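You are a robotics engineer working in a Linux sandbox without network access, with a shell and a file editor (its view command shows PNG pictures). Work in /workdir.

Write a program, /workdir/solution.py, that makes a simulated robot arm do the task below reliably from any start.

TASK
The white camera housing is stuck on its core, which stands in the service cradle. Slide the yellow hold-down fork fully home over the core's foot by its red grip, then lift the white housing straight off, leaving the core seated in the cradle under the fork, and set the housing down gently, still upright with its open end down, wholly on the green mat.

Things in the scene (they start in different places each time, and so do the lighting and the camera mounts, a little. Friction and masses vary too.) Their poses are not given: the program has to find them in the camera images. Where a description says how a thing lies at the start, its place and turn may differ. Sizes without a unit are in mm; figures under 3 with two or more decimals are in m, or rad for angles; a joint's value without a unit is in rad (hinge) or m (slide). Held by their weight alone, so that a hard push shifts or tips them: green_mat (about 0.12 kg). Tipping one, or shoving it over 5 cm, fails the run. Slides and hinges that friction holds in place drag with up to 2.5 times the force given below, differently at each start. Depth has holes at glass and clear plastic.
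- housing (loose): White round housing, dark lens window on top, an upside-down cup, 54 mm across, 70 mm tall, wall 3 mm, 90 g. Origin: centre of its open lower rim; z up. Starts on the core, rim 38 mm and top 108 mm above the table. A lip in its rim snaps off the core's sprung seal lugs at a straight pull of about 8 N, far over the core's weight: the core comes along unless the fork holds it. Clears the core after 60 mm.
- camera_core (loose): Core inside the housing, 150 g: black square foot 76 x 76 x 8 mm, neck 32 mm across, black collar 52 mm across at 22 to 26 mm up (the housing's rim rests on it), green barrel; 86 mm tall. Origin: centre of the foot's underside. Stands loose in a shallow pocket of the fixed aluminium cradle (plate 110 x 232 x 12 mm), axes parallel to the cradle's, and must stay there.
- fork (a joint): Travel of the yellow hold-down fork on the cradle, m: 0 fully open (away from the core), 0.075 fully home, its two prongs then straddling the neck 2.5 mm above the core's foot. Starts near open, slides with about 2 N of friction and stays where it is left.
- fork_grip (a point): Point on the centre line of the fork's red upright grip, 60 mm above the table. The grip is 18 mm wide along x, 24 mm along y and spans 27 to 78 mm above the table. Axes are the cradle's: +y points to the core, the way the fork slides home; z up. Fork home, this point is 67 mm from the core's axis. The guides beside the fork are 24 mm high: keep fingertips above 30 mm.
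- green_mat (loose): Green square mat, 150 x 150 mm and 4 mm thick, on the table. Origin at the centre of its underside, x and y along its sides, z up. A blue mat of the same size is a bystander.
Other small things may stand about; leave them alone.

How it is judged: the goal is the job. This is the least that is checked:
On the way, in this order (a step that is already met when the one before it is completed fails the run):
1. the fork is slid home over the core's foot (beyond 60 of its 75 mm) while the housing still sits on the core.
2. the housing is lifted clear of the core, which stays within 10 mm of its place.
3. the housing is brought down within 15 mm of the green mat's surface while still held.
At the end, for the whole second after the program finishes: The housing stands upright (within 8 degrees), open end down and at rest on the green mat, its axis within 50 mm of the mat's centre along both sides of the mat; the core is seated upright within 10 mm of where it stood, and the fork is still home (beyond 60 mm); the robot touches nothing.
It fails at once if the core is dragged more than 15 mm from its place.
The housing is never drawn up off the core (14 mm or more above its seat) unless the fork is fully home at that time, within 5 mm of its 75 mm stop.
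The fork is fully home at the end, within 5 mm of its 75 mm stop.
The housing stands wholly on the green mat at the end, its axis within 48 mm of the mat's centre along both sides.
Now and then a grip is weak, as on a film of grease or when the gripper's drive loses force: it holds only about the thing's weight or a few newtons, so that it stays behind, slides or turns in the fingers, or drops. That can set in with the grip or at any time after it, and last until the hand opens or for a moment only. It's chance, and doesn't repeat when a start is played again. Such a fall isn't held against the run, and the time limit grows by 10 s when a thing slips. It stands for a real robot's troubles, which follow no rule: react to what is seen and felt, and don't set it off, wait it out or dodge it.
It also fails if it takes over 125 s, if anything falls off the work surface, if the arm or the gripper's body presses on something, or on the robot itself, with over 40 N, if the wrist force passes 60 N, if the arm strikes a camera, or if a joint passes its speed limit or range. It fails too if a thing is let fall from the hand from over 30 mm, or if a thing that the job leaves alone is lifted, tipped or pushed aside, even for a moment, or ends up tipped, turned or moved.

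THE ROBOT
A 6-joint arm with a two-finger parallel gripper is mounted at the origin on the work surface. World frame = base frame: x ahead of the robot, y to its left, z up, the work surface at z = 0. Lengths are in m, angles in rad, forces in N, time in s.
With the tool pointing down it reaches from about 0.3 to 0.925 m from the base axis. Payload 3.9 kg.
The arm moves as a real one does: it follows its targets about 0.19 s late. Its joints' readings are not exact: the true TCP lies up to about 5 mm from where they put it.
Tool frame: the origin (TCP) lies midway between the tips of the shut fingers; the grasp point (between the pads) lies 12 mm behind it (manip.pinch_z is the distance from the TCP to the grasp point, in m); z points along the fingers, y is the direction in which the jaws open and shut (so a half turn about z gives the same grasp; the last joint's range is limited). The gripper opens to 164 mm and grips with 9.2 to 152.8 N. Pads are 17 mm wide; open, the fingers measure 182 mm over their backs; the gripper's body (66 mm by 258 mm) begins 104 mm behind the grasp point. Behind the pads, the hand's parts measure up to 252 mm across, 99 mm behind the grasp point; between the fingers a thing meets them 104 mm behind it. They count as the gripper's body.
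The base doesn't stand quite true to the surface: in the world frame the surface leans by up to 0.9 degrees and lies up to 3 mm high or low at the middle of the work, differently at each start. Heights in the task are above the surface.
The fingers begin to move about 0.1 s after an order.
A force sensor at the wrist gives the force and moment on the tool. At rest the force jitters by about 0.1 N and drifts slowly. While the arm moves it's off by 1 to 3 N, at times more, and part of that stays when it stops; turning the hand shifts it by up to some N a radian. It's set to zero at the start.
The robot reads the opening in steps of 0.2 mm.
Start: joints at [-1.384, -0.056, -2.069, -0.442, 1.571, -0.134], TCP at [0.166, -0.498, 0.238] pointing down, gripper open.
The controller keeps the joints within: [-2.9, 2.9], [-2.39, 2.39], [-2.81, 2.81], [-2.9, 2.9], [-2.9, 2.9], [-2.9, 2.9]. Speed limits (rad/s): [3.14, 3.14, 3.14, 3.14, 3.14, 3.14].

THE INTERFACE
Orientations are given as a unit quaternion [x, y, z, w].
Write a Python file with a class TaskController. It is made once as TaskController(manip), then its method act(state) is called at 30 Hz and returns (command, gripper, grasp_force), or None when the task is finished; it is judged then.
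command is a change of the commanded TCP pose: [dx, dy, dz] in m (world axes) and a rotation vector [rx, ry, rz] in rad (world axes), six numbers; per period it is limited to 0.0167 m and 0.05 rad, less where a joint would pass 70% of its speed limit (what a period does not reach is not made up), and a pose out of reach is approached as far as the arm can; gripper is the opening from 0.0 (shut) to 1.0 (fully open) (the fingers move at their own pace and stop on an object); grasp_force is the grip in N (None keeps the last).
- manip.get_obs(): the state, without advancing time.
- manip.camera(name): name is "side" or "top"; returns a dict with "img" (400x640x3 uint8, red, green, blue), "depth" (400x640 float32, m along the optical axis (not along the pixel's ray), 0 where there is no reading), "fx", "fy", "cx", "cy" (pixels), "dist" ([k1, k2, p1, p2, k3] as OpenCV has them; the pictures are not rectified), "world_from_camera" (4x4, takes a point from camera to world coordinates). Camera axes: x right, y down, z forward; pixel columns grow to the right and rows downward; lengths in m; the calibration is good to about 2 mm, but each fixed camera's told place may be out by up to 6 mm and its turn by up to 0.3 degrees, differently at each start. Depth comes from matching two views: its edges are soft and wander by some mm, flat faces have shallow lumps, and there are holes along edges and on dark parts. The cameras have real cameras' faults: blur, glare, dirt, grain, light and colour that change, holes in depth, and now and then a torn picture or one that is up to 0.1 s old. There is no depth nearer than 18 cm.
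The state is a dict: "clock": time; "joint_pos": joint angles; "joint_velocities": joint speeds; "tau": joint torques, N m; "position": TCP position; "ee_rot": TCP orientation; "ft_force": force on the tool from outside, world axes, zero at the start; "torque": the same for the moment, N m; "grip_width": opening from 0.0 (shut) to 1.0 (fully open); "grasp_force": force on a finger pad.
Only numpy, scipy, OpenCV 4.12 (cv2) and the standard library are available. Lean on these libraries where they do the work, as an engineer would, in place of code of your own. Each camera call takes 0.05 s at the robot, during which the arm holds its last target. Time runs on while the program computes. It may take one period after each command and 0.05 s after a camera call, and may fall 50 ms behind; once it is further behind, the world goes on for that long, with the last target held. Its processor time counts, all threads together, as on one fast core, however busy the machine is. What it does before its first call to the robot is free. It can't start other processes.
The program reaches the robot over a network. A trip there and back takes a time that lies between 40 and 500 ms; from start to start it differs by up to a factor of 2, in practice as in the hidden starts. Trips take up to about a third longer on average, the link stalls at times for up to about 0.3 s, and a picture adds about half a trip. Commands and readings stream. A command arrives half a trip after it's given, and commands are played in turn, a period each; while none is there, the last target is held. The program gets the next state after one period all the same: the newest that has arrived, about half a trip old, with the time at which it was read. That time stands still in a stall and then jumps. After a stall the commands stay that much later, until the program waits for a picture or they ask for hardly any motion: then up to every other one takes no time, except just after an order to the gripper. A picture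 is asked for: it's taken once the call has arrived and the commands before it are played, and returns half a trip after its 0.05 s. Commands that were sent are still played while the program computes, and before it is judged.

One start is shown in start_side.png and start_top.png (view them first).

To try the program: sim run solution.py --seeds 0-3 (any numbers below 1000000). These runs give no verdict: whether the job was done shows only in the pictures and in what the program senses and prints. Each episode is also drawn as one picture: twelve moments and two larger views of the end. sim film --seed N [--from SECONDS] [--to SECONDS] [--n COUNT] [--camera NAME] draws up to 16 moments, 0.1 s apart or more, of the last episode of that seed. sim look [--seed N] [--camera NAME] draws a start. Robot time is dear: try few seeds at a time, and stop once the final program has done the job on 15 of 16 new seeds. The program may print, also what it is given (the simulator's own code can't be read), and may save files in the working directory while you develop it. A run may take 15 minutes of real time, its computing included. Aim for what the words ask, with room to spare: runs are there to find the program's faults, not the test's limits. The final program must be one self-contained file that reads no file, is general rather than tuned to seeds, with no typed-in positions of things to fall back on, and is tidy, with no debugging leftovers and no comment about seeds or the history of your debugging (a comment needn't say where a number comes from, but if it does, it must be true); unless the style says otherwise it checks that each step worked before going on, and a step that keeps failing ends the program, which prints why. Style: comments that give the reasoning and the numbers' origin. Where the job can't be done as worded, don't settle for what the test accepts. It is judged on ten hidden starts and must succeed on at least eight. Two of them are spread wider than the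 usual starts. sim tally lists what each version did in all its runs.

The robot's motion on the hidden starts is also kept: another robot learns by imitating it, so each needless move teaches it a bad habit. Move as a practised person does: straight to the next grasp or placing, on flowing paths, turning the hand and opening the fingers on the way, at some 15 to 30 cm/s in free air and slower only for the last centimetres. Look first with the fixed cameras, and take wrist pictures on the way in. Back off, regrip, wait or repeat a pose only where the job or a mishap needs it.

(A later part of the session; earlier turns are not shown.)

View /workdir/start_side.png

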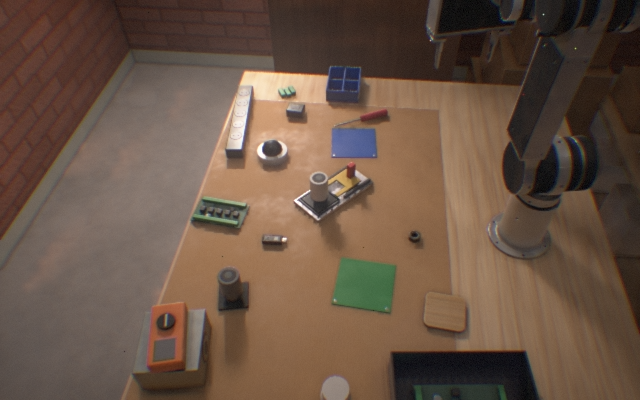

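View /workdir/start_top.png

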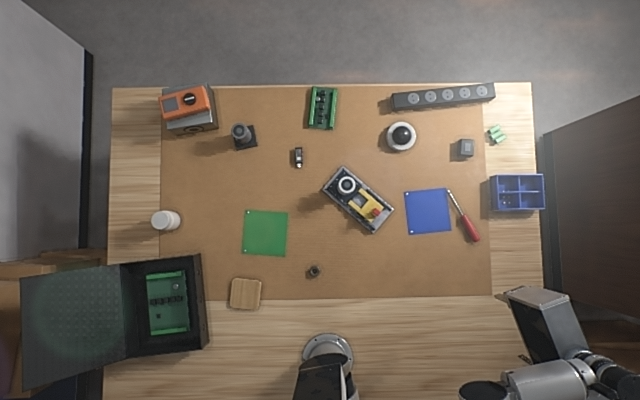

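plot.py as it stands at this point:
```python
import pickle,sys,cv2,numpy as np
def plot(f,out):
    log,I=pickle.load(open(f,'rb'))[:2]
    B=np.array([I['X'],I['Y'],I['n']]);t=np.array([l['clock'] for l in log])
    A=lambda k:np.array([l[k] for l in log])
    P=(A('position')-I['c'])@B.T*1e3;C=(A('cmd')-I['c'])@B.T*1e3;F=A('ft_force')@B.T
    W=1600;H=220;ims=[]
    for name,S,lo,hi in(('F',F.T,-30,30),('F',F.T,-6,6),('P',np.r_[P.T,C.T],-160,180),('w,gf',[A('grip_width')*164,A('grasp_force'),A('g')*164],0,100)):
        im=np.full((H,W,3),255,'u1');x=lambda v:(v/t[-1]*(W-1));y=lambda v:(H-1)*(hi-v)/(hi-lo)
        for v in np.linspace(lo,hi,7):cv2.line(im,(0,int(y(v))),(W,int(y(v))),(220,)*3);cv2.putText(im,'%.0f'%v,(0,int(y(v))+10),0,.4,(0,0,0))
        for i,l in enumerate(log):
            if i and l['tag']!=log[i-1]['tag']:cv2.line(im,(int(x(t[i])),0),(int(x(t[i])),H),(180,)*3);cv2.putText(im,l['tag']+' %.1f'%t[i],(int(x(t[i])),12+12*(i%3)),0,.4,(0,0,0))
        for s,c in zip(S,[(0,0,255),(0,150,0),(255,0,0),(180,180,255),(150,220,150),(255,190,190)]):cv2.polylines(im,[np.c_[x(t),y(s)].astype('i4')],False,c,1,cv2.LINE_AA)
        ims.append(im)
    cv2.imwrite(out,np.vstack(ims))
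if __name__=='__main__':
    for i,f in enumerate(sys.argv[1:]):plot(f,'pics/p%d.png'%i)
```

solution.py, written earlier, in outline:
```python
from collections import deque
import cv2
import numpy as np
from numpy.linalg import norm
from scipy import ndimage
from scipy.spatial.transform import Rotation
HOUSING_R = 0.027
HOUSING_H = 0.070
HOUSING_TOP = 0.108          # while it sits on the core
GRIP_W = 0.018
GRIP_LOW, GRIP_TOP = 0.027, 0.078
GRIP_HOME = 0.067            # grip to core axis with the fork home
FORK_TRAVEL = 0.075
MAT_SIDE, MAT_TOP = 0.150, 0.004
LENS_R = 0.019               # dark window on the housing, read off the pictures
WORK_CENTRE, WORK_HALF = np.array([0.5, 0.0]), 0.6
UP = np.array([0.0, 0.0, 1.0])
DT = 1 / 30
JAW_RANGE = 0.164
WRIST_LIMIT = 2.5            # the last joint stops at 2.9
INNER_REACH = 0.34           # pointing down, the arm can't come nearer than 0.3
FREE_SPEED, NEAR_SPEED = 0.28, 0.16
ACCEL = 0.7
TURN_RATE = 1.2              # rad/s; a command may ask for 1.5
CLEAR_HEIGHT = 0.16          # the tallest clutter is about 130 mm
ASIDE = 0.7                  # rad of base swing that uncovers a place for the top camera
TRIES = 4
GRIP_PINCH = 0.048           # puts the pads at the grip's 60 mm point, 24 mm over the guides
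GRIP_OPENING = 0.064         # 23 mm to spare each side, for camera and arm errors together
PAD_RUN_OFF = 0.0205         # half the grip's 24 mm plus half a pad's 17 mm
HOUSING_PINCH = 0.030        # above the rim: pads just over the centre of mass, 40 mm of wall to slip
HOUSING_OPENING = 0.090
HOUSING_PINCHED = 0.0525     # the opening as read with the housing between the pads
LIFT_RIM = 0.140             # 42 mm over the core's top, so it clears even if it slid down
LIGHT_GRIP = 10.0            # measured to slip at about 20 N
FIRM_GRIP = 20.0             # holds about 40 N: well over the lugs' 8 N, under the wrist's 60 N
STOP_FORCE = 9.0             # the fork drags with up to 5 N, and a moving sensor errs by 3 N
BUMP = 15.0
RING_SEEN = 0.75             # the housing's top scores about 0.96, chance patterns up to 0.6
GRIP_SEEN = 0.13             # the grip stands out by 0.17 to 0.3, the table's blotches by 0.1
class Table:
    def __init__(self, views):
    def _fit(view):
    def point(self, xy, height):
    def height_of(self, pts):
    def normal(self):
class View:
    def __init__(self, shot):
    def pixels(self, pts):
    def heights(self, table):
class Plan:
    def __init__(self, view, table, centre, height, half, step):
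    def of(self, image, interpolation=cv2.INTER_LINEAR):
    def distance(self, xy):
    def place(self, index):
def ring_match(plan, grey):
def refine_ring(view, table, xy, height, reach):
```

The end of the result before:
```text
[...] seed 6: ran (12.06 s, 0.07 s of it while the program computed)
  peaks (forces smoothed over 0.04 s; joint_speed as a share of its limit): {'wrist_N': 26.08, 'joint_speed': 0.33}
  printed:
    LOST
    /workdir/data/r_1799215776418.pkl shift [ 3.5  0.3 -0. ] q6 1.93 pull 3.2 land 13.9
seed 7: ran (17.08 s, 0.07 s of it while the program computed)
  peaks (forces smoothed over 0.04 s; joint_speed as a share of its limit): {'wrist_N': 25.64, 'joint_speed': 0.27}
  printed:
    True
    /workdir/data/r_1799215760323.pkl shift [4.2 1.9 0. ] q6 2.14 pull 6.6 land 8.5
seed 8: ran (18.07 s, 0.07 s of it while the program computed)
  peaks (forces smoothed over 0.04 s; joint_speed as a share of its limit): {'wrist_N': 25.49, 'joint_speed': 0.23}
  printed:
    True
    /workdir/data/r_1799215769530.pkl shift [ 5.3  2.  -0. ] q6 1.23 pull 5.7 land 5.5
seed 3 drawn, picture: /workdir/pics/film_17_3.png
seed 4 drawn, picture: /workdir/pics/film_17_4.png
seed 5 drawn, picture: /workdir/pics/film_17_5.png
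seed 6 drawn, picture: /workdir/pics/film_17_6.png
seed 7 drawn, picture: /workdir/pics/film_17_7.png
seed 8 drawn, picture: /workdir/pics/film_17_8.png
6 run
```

```bash
cd /workdir; python3 plot.py data/r_1799215776418.pkl data/r_1799215729685.pkl
```

View /workdir/pics/p0.png

View /workdir/pics/p1.png

View /workdir/pics/film_17_6.png

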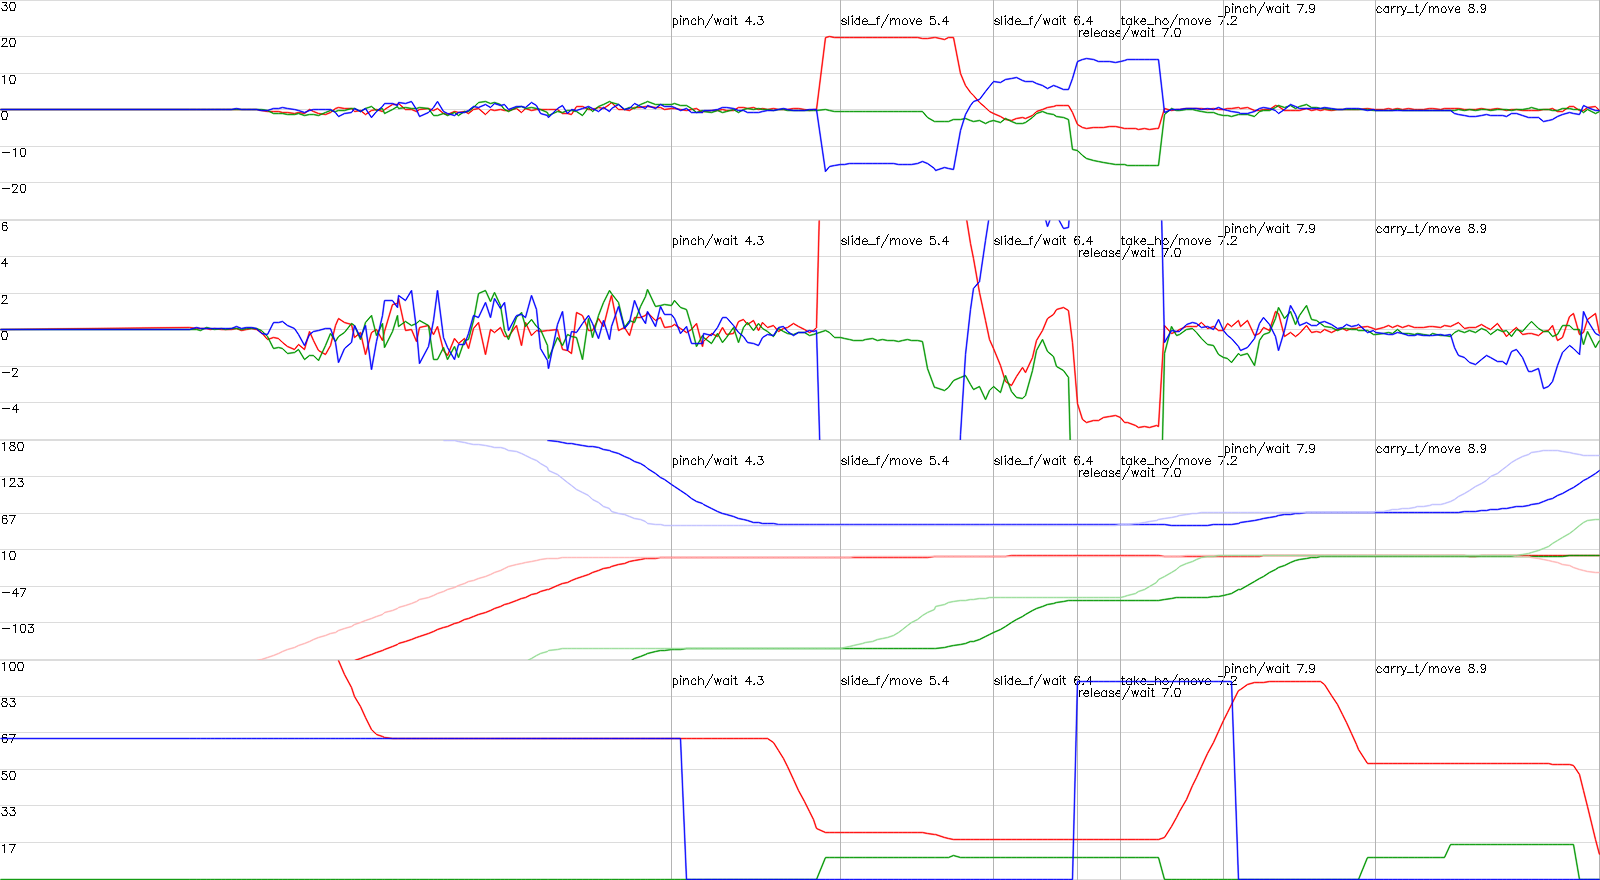

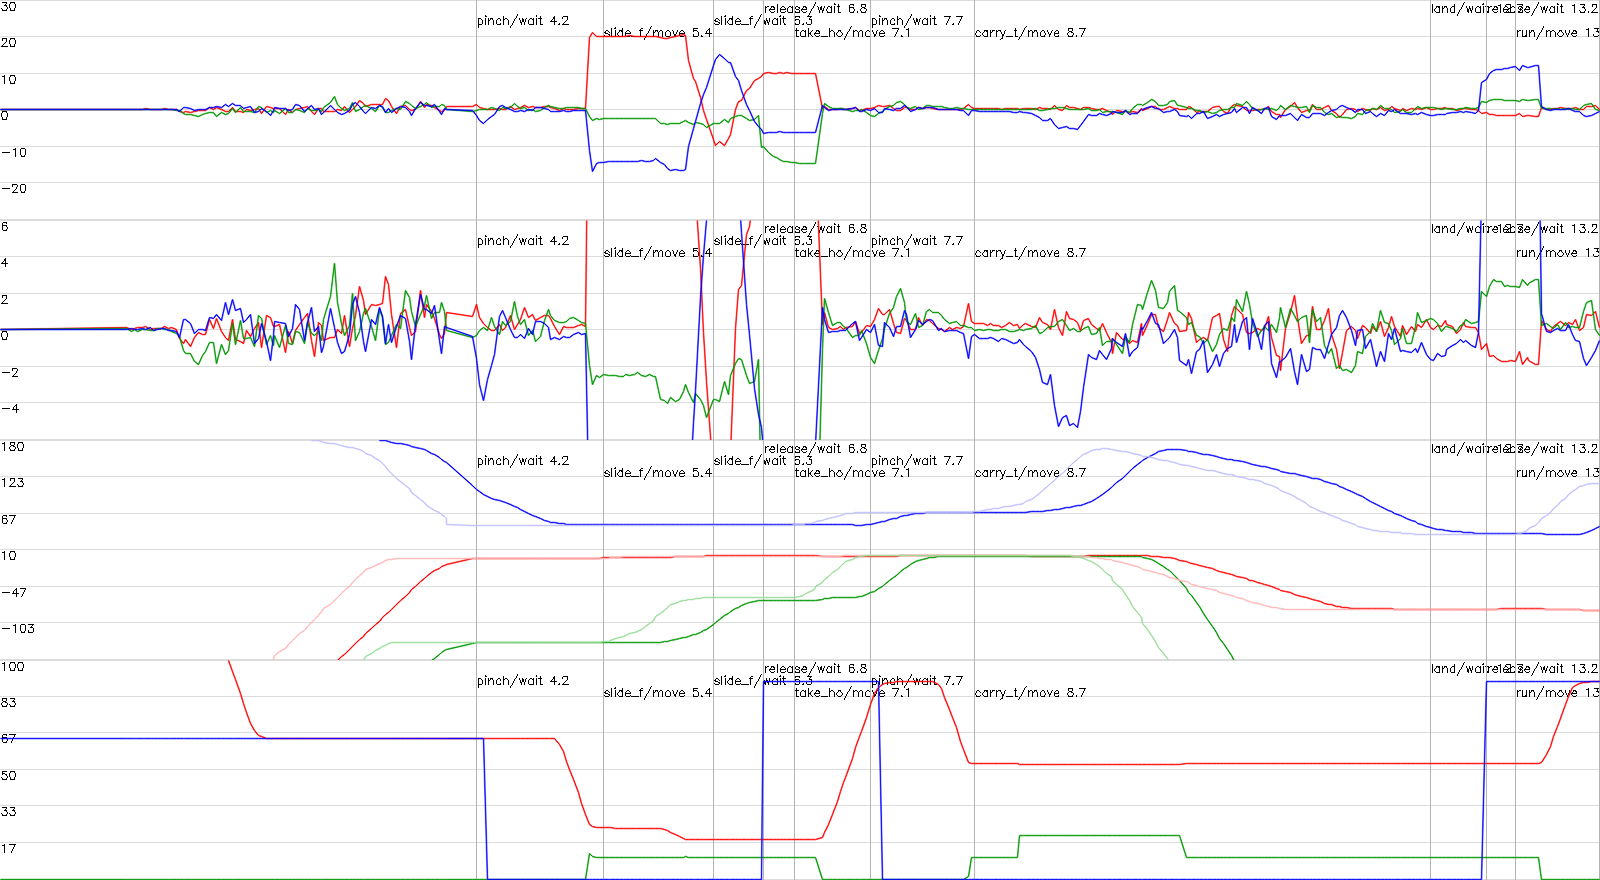

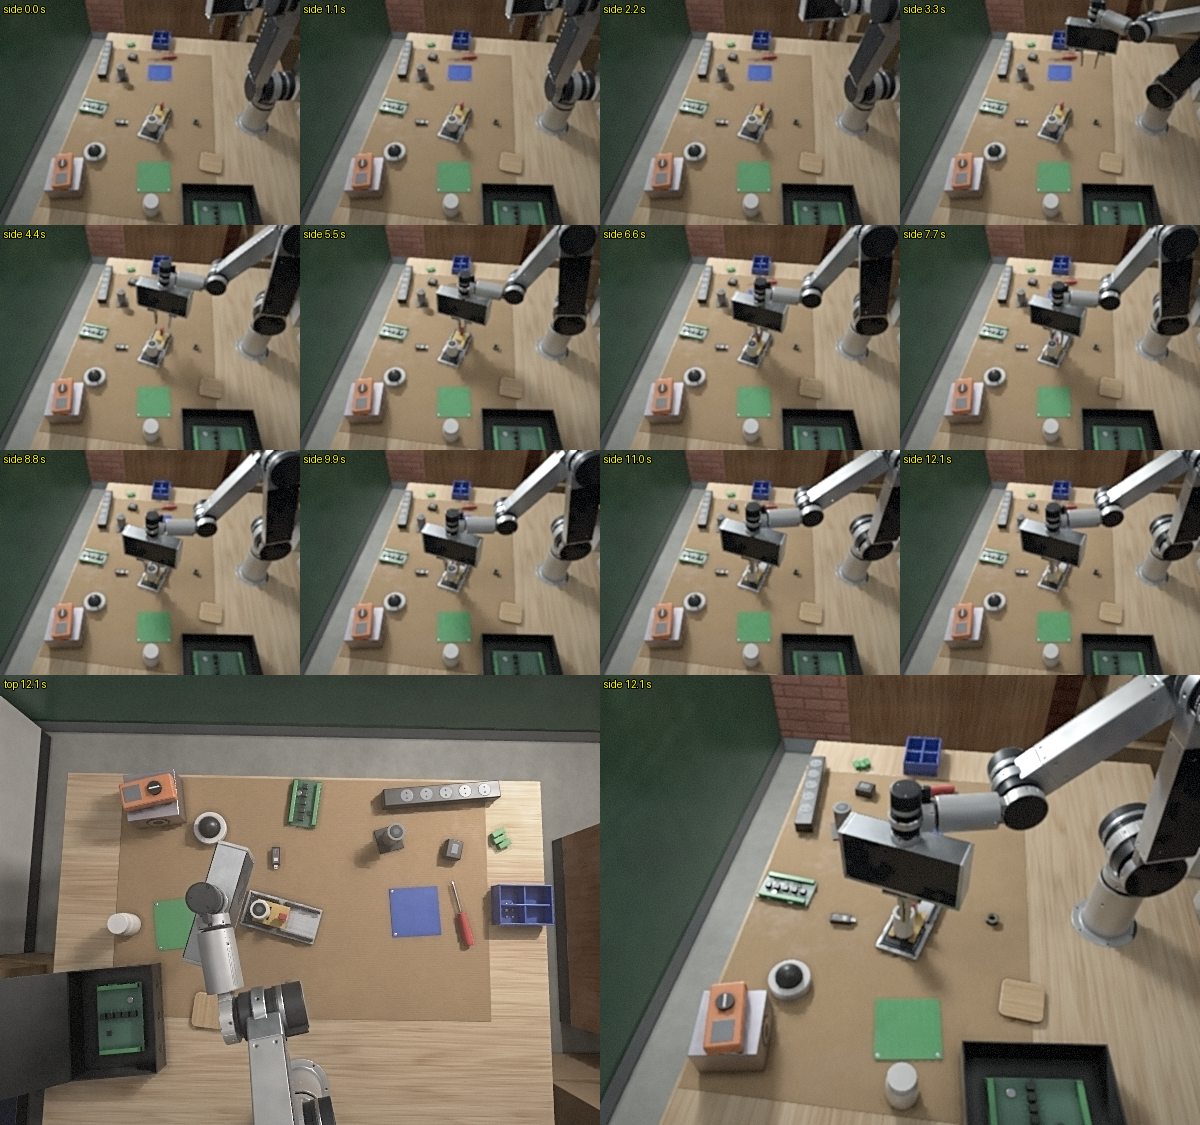

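```bash
cd /workdir; cat > drop_tail.py <<'E'
_T2=TaskController
class TaskController(_T2):
    def hook(s,r,names):
        if r is not None and 'carry_to_mat' in names and not getattr(s,'did',0):
            if not hasattr(s,'fr'):s.fr=0.15+0.8*((s.core[0]*1e4)%1)
            if norm(s.target[:2]-s.core)>s.fr*norm(s.mat-s.core):s.cnt=getattr(s,'cnt',0)+1
            if 0<getattr(s,'cnt',0)<10:return r[0],0.058/JAW_RANGE,r[2]
        return r
    def run(s):
        yield from s.survey();yield from s.close_fork()
        yield from s.take_housing(s.core,.038,True);print((yield from s.carry_to_mat(s.core,.038)),s.fr)
        s.opening=.09
        yield from s.step_aside(s.core,s.mat);s.picture('top');s.picture('side');s.picture('top');s.picture('side')
E
mkdir -p data/old; mv data/r_* data/old; cat solution.py dbg_tail.py drop_tail.py > drop.py; sim run drop.py --seeds 10-17 | grep -v peaks
cat > d.py <<'E'
import pickle,glob,cv2,numpy as np
R=[]
for f in sorted(glob.glob('data/r_*')):
    L,I,p=pickle.load(open(f,'rb'));R.append(np.hstack([p[-4][1]['img'][70:330,130:530,::-1],p[-3][1]['img'][100:360,130:530,::-1]]))
cv2.imwrite('pics/a.png',np.hstack([np.vstack(R[:4]),np.vstack(R[4:8])]))
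E
python3 d.py
```

View /workdir/pics/a.png

```text
seed 10: ran (17.91 s, 0.08 s of it while the program computed)
  printed:
    False 0.33387254891858903
    /workdir/data/r_1799215856182.pkl shift [ 6.1  1.6 -0. ] q6 2.34 pull 5.9 land 3.5
seed 11: ran (20.3 s, 0.09 s of it while the program computed)
  printed:
    False 0.771562001998973
    /workdir/data/r_1799215854775.pkl shift [9.5 0.6 0. ] q6 2.30 pull 6.1 land 2.5
seed 12: ran (19.9 s, 0.07 s of it while the program computed)
  printed:
    False 0.6365463389280194
    /workdir/data/r_1799215857345.pkl shift [ 4.3 -4.   0. ] q6 1.98 pull 5.4 land 14.1
seed 13: ran (17.25 s, 0.08 s of it while the program computed)
  printed:
    False 0.49076821767303047
    /workdir/data/r_1799215877243.pkl shift [-3.  -2.7 -0. ] q6 1.66 pull 2.7 land 2.3
seed 14: ran (20.25 s, 0.08 s of it while the program computed)
  printed:
    False 0.5113005654297013
    /workdir/data/r_1799215891524.pkl shift [ 1.7 -2.6 -0. ] q6 2.28 pull 7.8 land 2.9
seed 15: ran (19.2 s, 0.07 s of it while the program computed)
  printed:
    False 0.3157077131829283
    /workdir/data/r_1799215893324.pkl shift [ 3.   1.7 -0. ] q6 2.30 pull 5.9 land 5.6
seed 16: ran (20.33 s, 0.12 s of it while the program computed)
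  printed:
    False 0.93230116685736
    /workdir/data/r_1799215893907.pkl shift [ 4.9 -1.2 -0. ] q6 2.50 pull 6.0 land 8.6
seed 17: ran (19.57 s, 0.07 s of it while the program computed)
  printed:
    False 0.3763146169942047
    /workdir/data/r_1799215911837.pkl shift [ 9.5 -3.7  0. ] q6 1.52 pull 6.6 land 2.0
seed 10 drawn, picture: /workdir/pics/film_25_10.png
seed 11 drawn, picture: /workdir/pics/film_25_11.png
seed 12 drawn, picture: /workdir/pics/film_25_12.png
seed 13 drawn, picture: /workdir/pics/film_25_13.png
seed 14 drawn, picture: /workdir/pics/film_25_14.png
seed 15 drawn, picture: /workdir/pics/film_25_15.png
seed 16 drawn, picture: /workdir/pics/film_25_16.png
seed 17 drawn, picture: /workdir/pics/film_25_17.png
8 run
```

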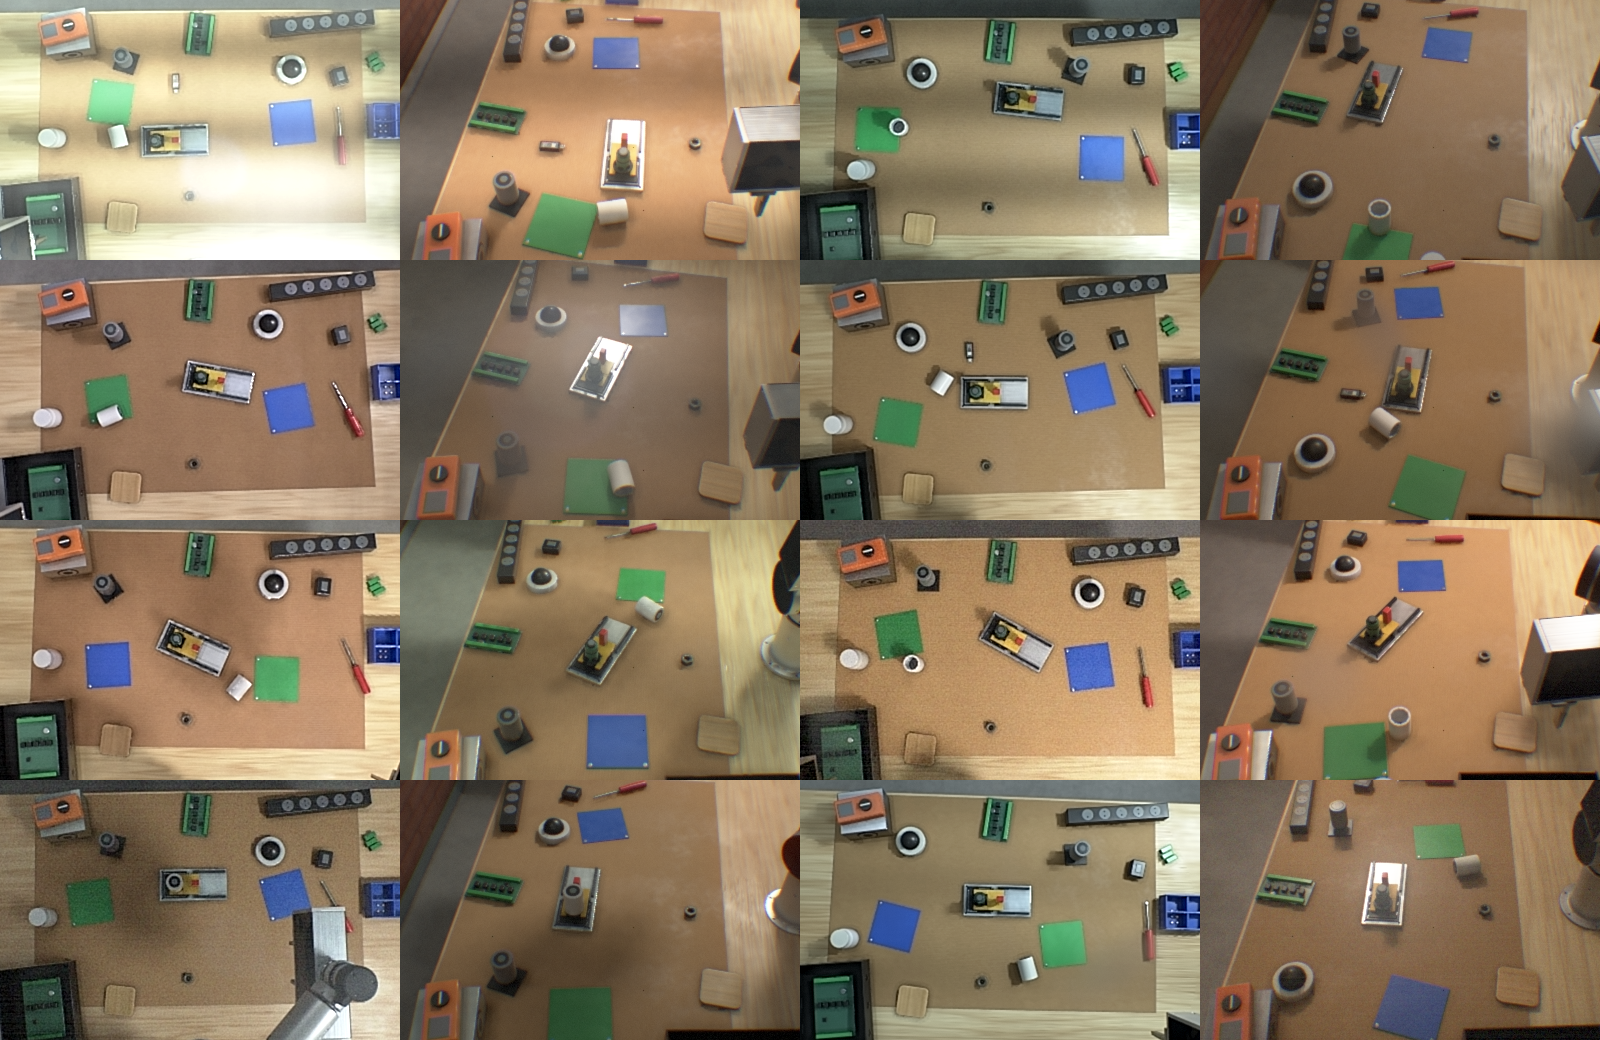

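```bash
cd /workdir; cat > d2.py <<'E'
import pickle,glob
from solution import *
np.set_printoptions(precision=1,suppress=True)
R=[]
for f in sorted(glob.glob('data/r_*')):
    L,I,p=pickle.load(open(f,'rb'));a,s0,b,sd=[View(p[i][1]) for i in(0,1,-4,-3)];T=Table([a,s0])
    rise=np.nan_to_num(b.heights(T)-a.heights(T));h=np.nan_to_num(b.heights(T))
    m=((rise>.025)&(h<.13)).astype('u1');m=cv2.morphologyEx(m,cv2.MORPH_OPEN,np.ones((5,5)))
    n,lab,st,ce=cv2.connectedComponentsWithStats(m)
    print([(int(st[i,4]),ce[i].round()) for i in range(1,n)])
    k=[i for i in range(1,n) if 150<st[i,4]<700 and 100<ce[i][1]<300]
    if not k:continue
    u,v=ce[k[0]].astype(int);S=np.s_[v-25:v+25,u-25:u+25];c=np.nanmedian(b.cloud[lab==k[0]],axis=0);print('  ',c*1e3,np.percentile(rise[lab==k[0]],[50,85])*1e3,[refine_ring(x,T,c[:2],.072,.025)[1] for x in(b,sd)])
    def ch(i):
        x=cv2.GaussianBlur(p[i][1]['img'].astype('f4'),(0,0),.7)+8;return np.log(x)-np.log(x).mean(2,keepdims=True)
    d=(ch(-4)-ch(0))[S];d=norm(d-np.median(d,axis=(0,1)),axis=2)
    q=sd.pixels(c).astype(int);z=lambda x:cv2.resize(x,(250,250),interpolation=cv2.INTER_CUBIC)
    g=lambda x:cv2.applyColorMap(np.clip(x*255,0,255).astype('u1'),cv2.COLORMAP_TURBO)
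    R.append(np.hstack([z(p[-4][1]['img'][S][...,::-1]),z(g(d/d.max())),z(g(rise[S]/.08)),z(p[-3][1]['img'][q[1]-25:q[1]+25,q[0]-25:q[0]+25,::-1])]))
cv2.imwrite('pics/a.png',np.vstack(R))
E
python3 d2.py
```

View /workdir/pics/a.png

```text
[(168, array([247., 209.]))]
   [481.9 279.3  46.1] [49.3 55.5] [np.float32(0.26157543), np.float32(0.41806108)]
[(247, array([238., 226.]))]
   [460.5 316.8  58.7] [50.7 56.5] [np.float32(0.08299259), np.float32(0.24999668)]
[(25, array([323., 196.])), (265, array([368., 238.]))]
   [ 402.  -127.9   48.2] [47. 53.] [np.float32(0.076045446), np.float32(0.46464866)]
[]
[(30, array([360., 168.]))]
[(168, array([268., 194.]))]
   [572.2 189.   53.1] [48.7 53.8] [np.float32(0.37937546), np.float32(0.304561)]
[]
[(209, array([357., 259.]))]
   [ 336.3 -107.8   48.7] [47.9 53.9] [np.float32(0.10472093), np.float32(0.34246546)]
```

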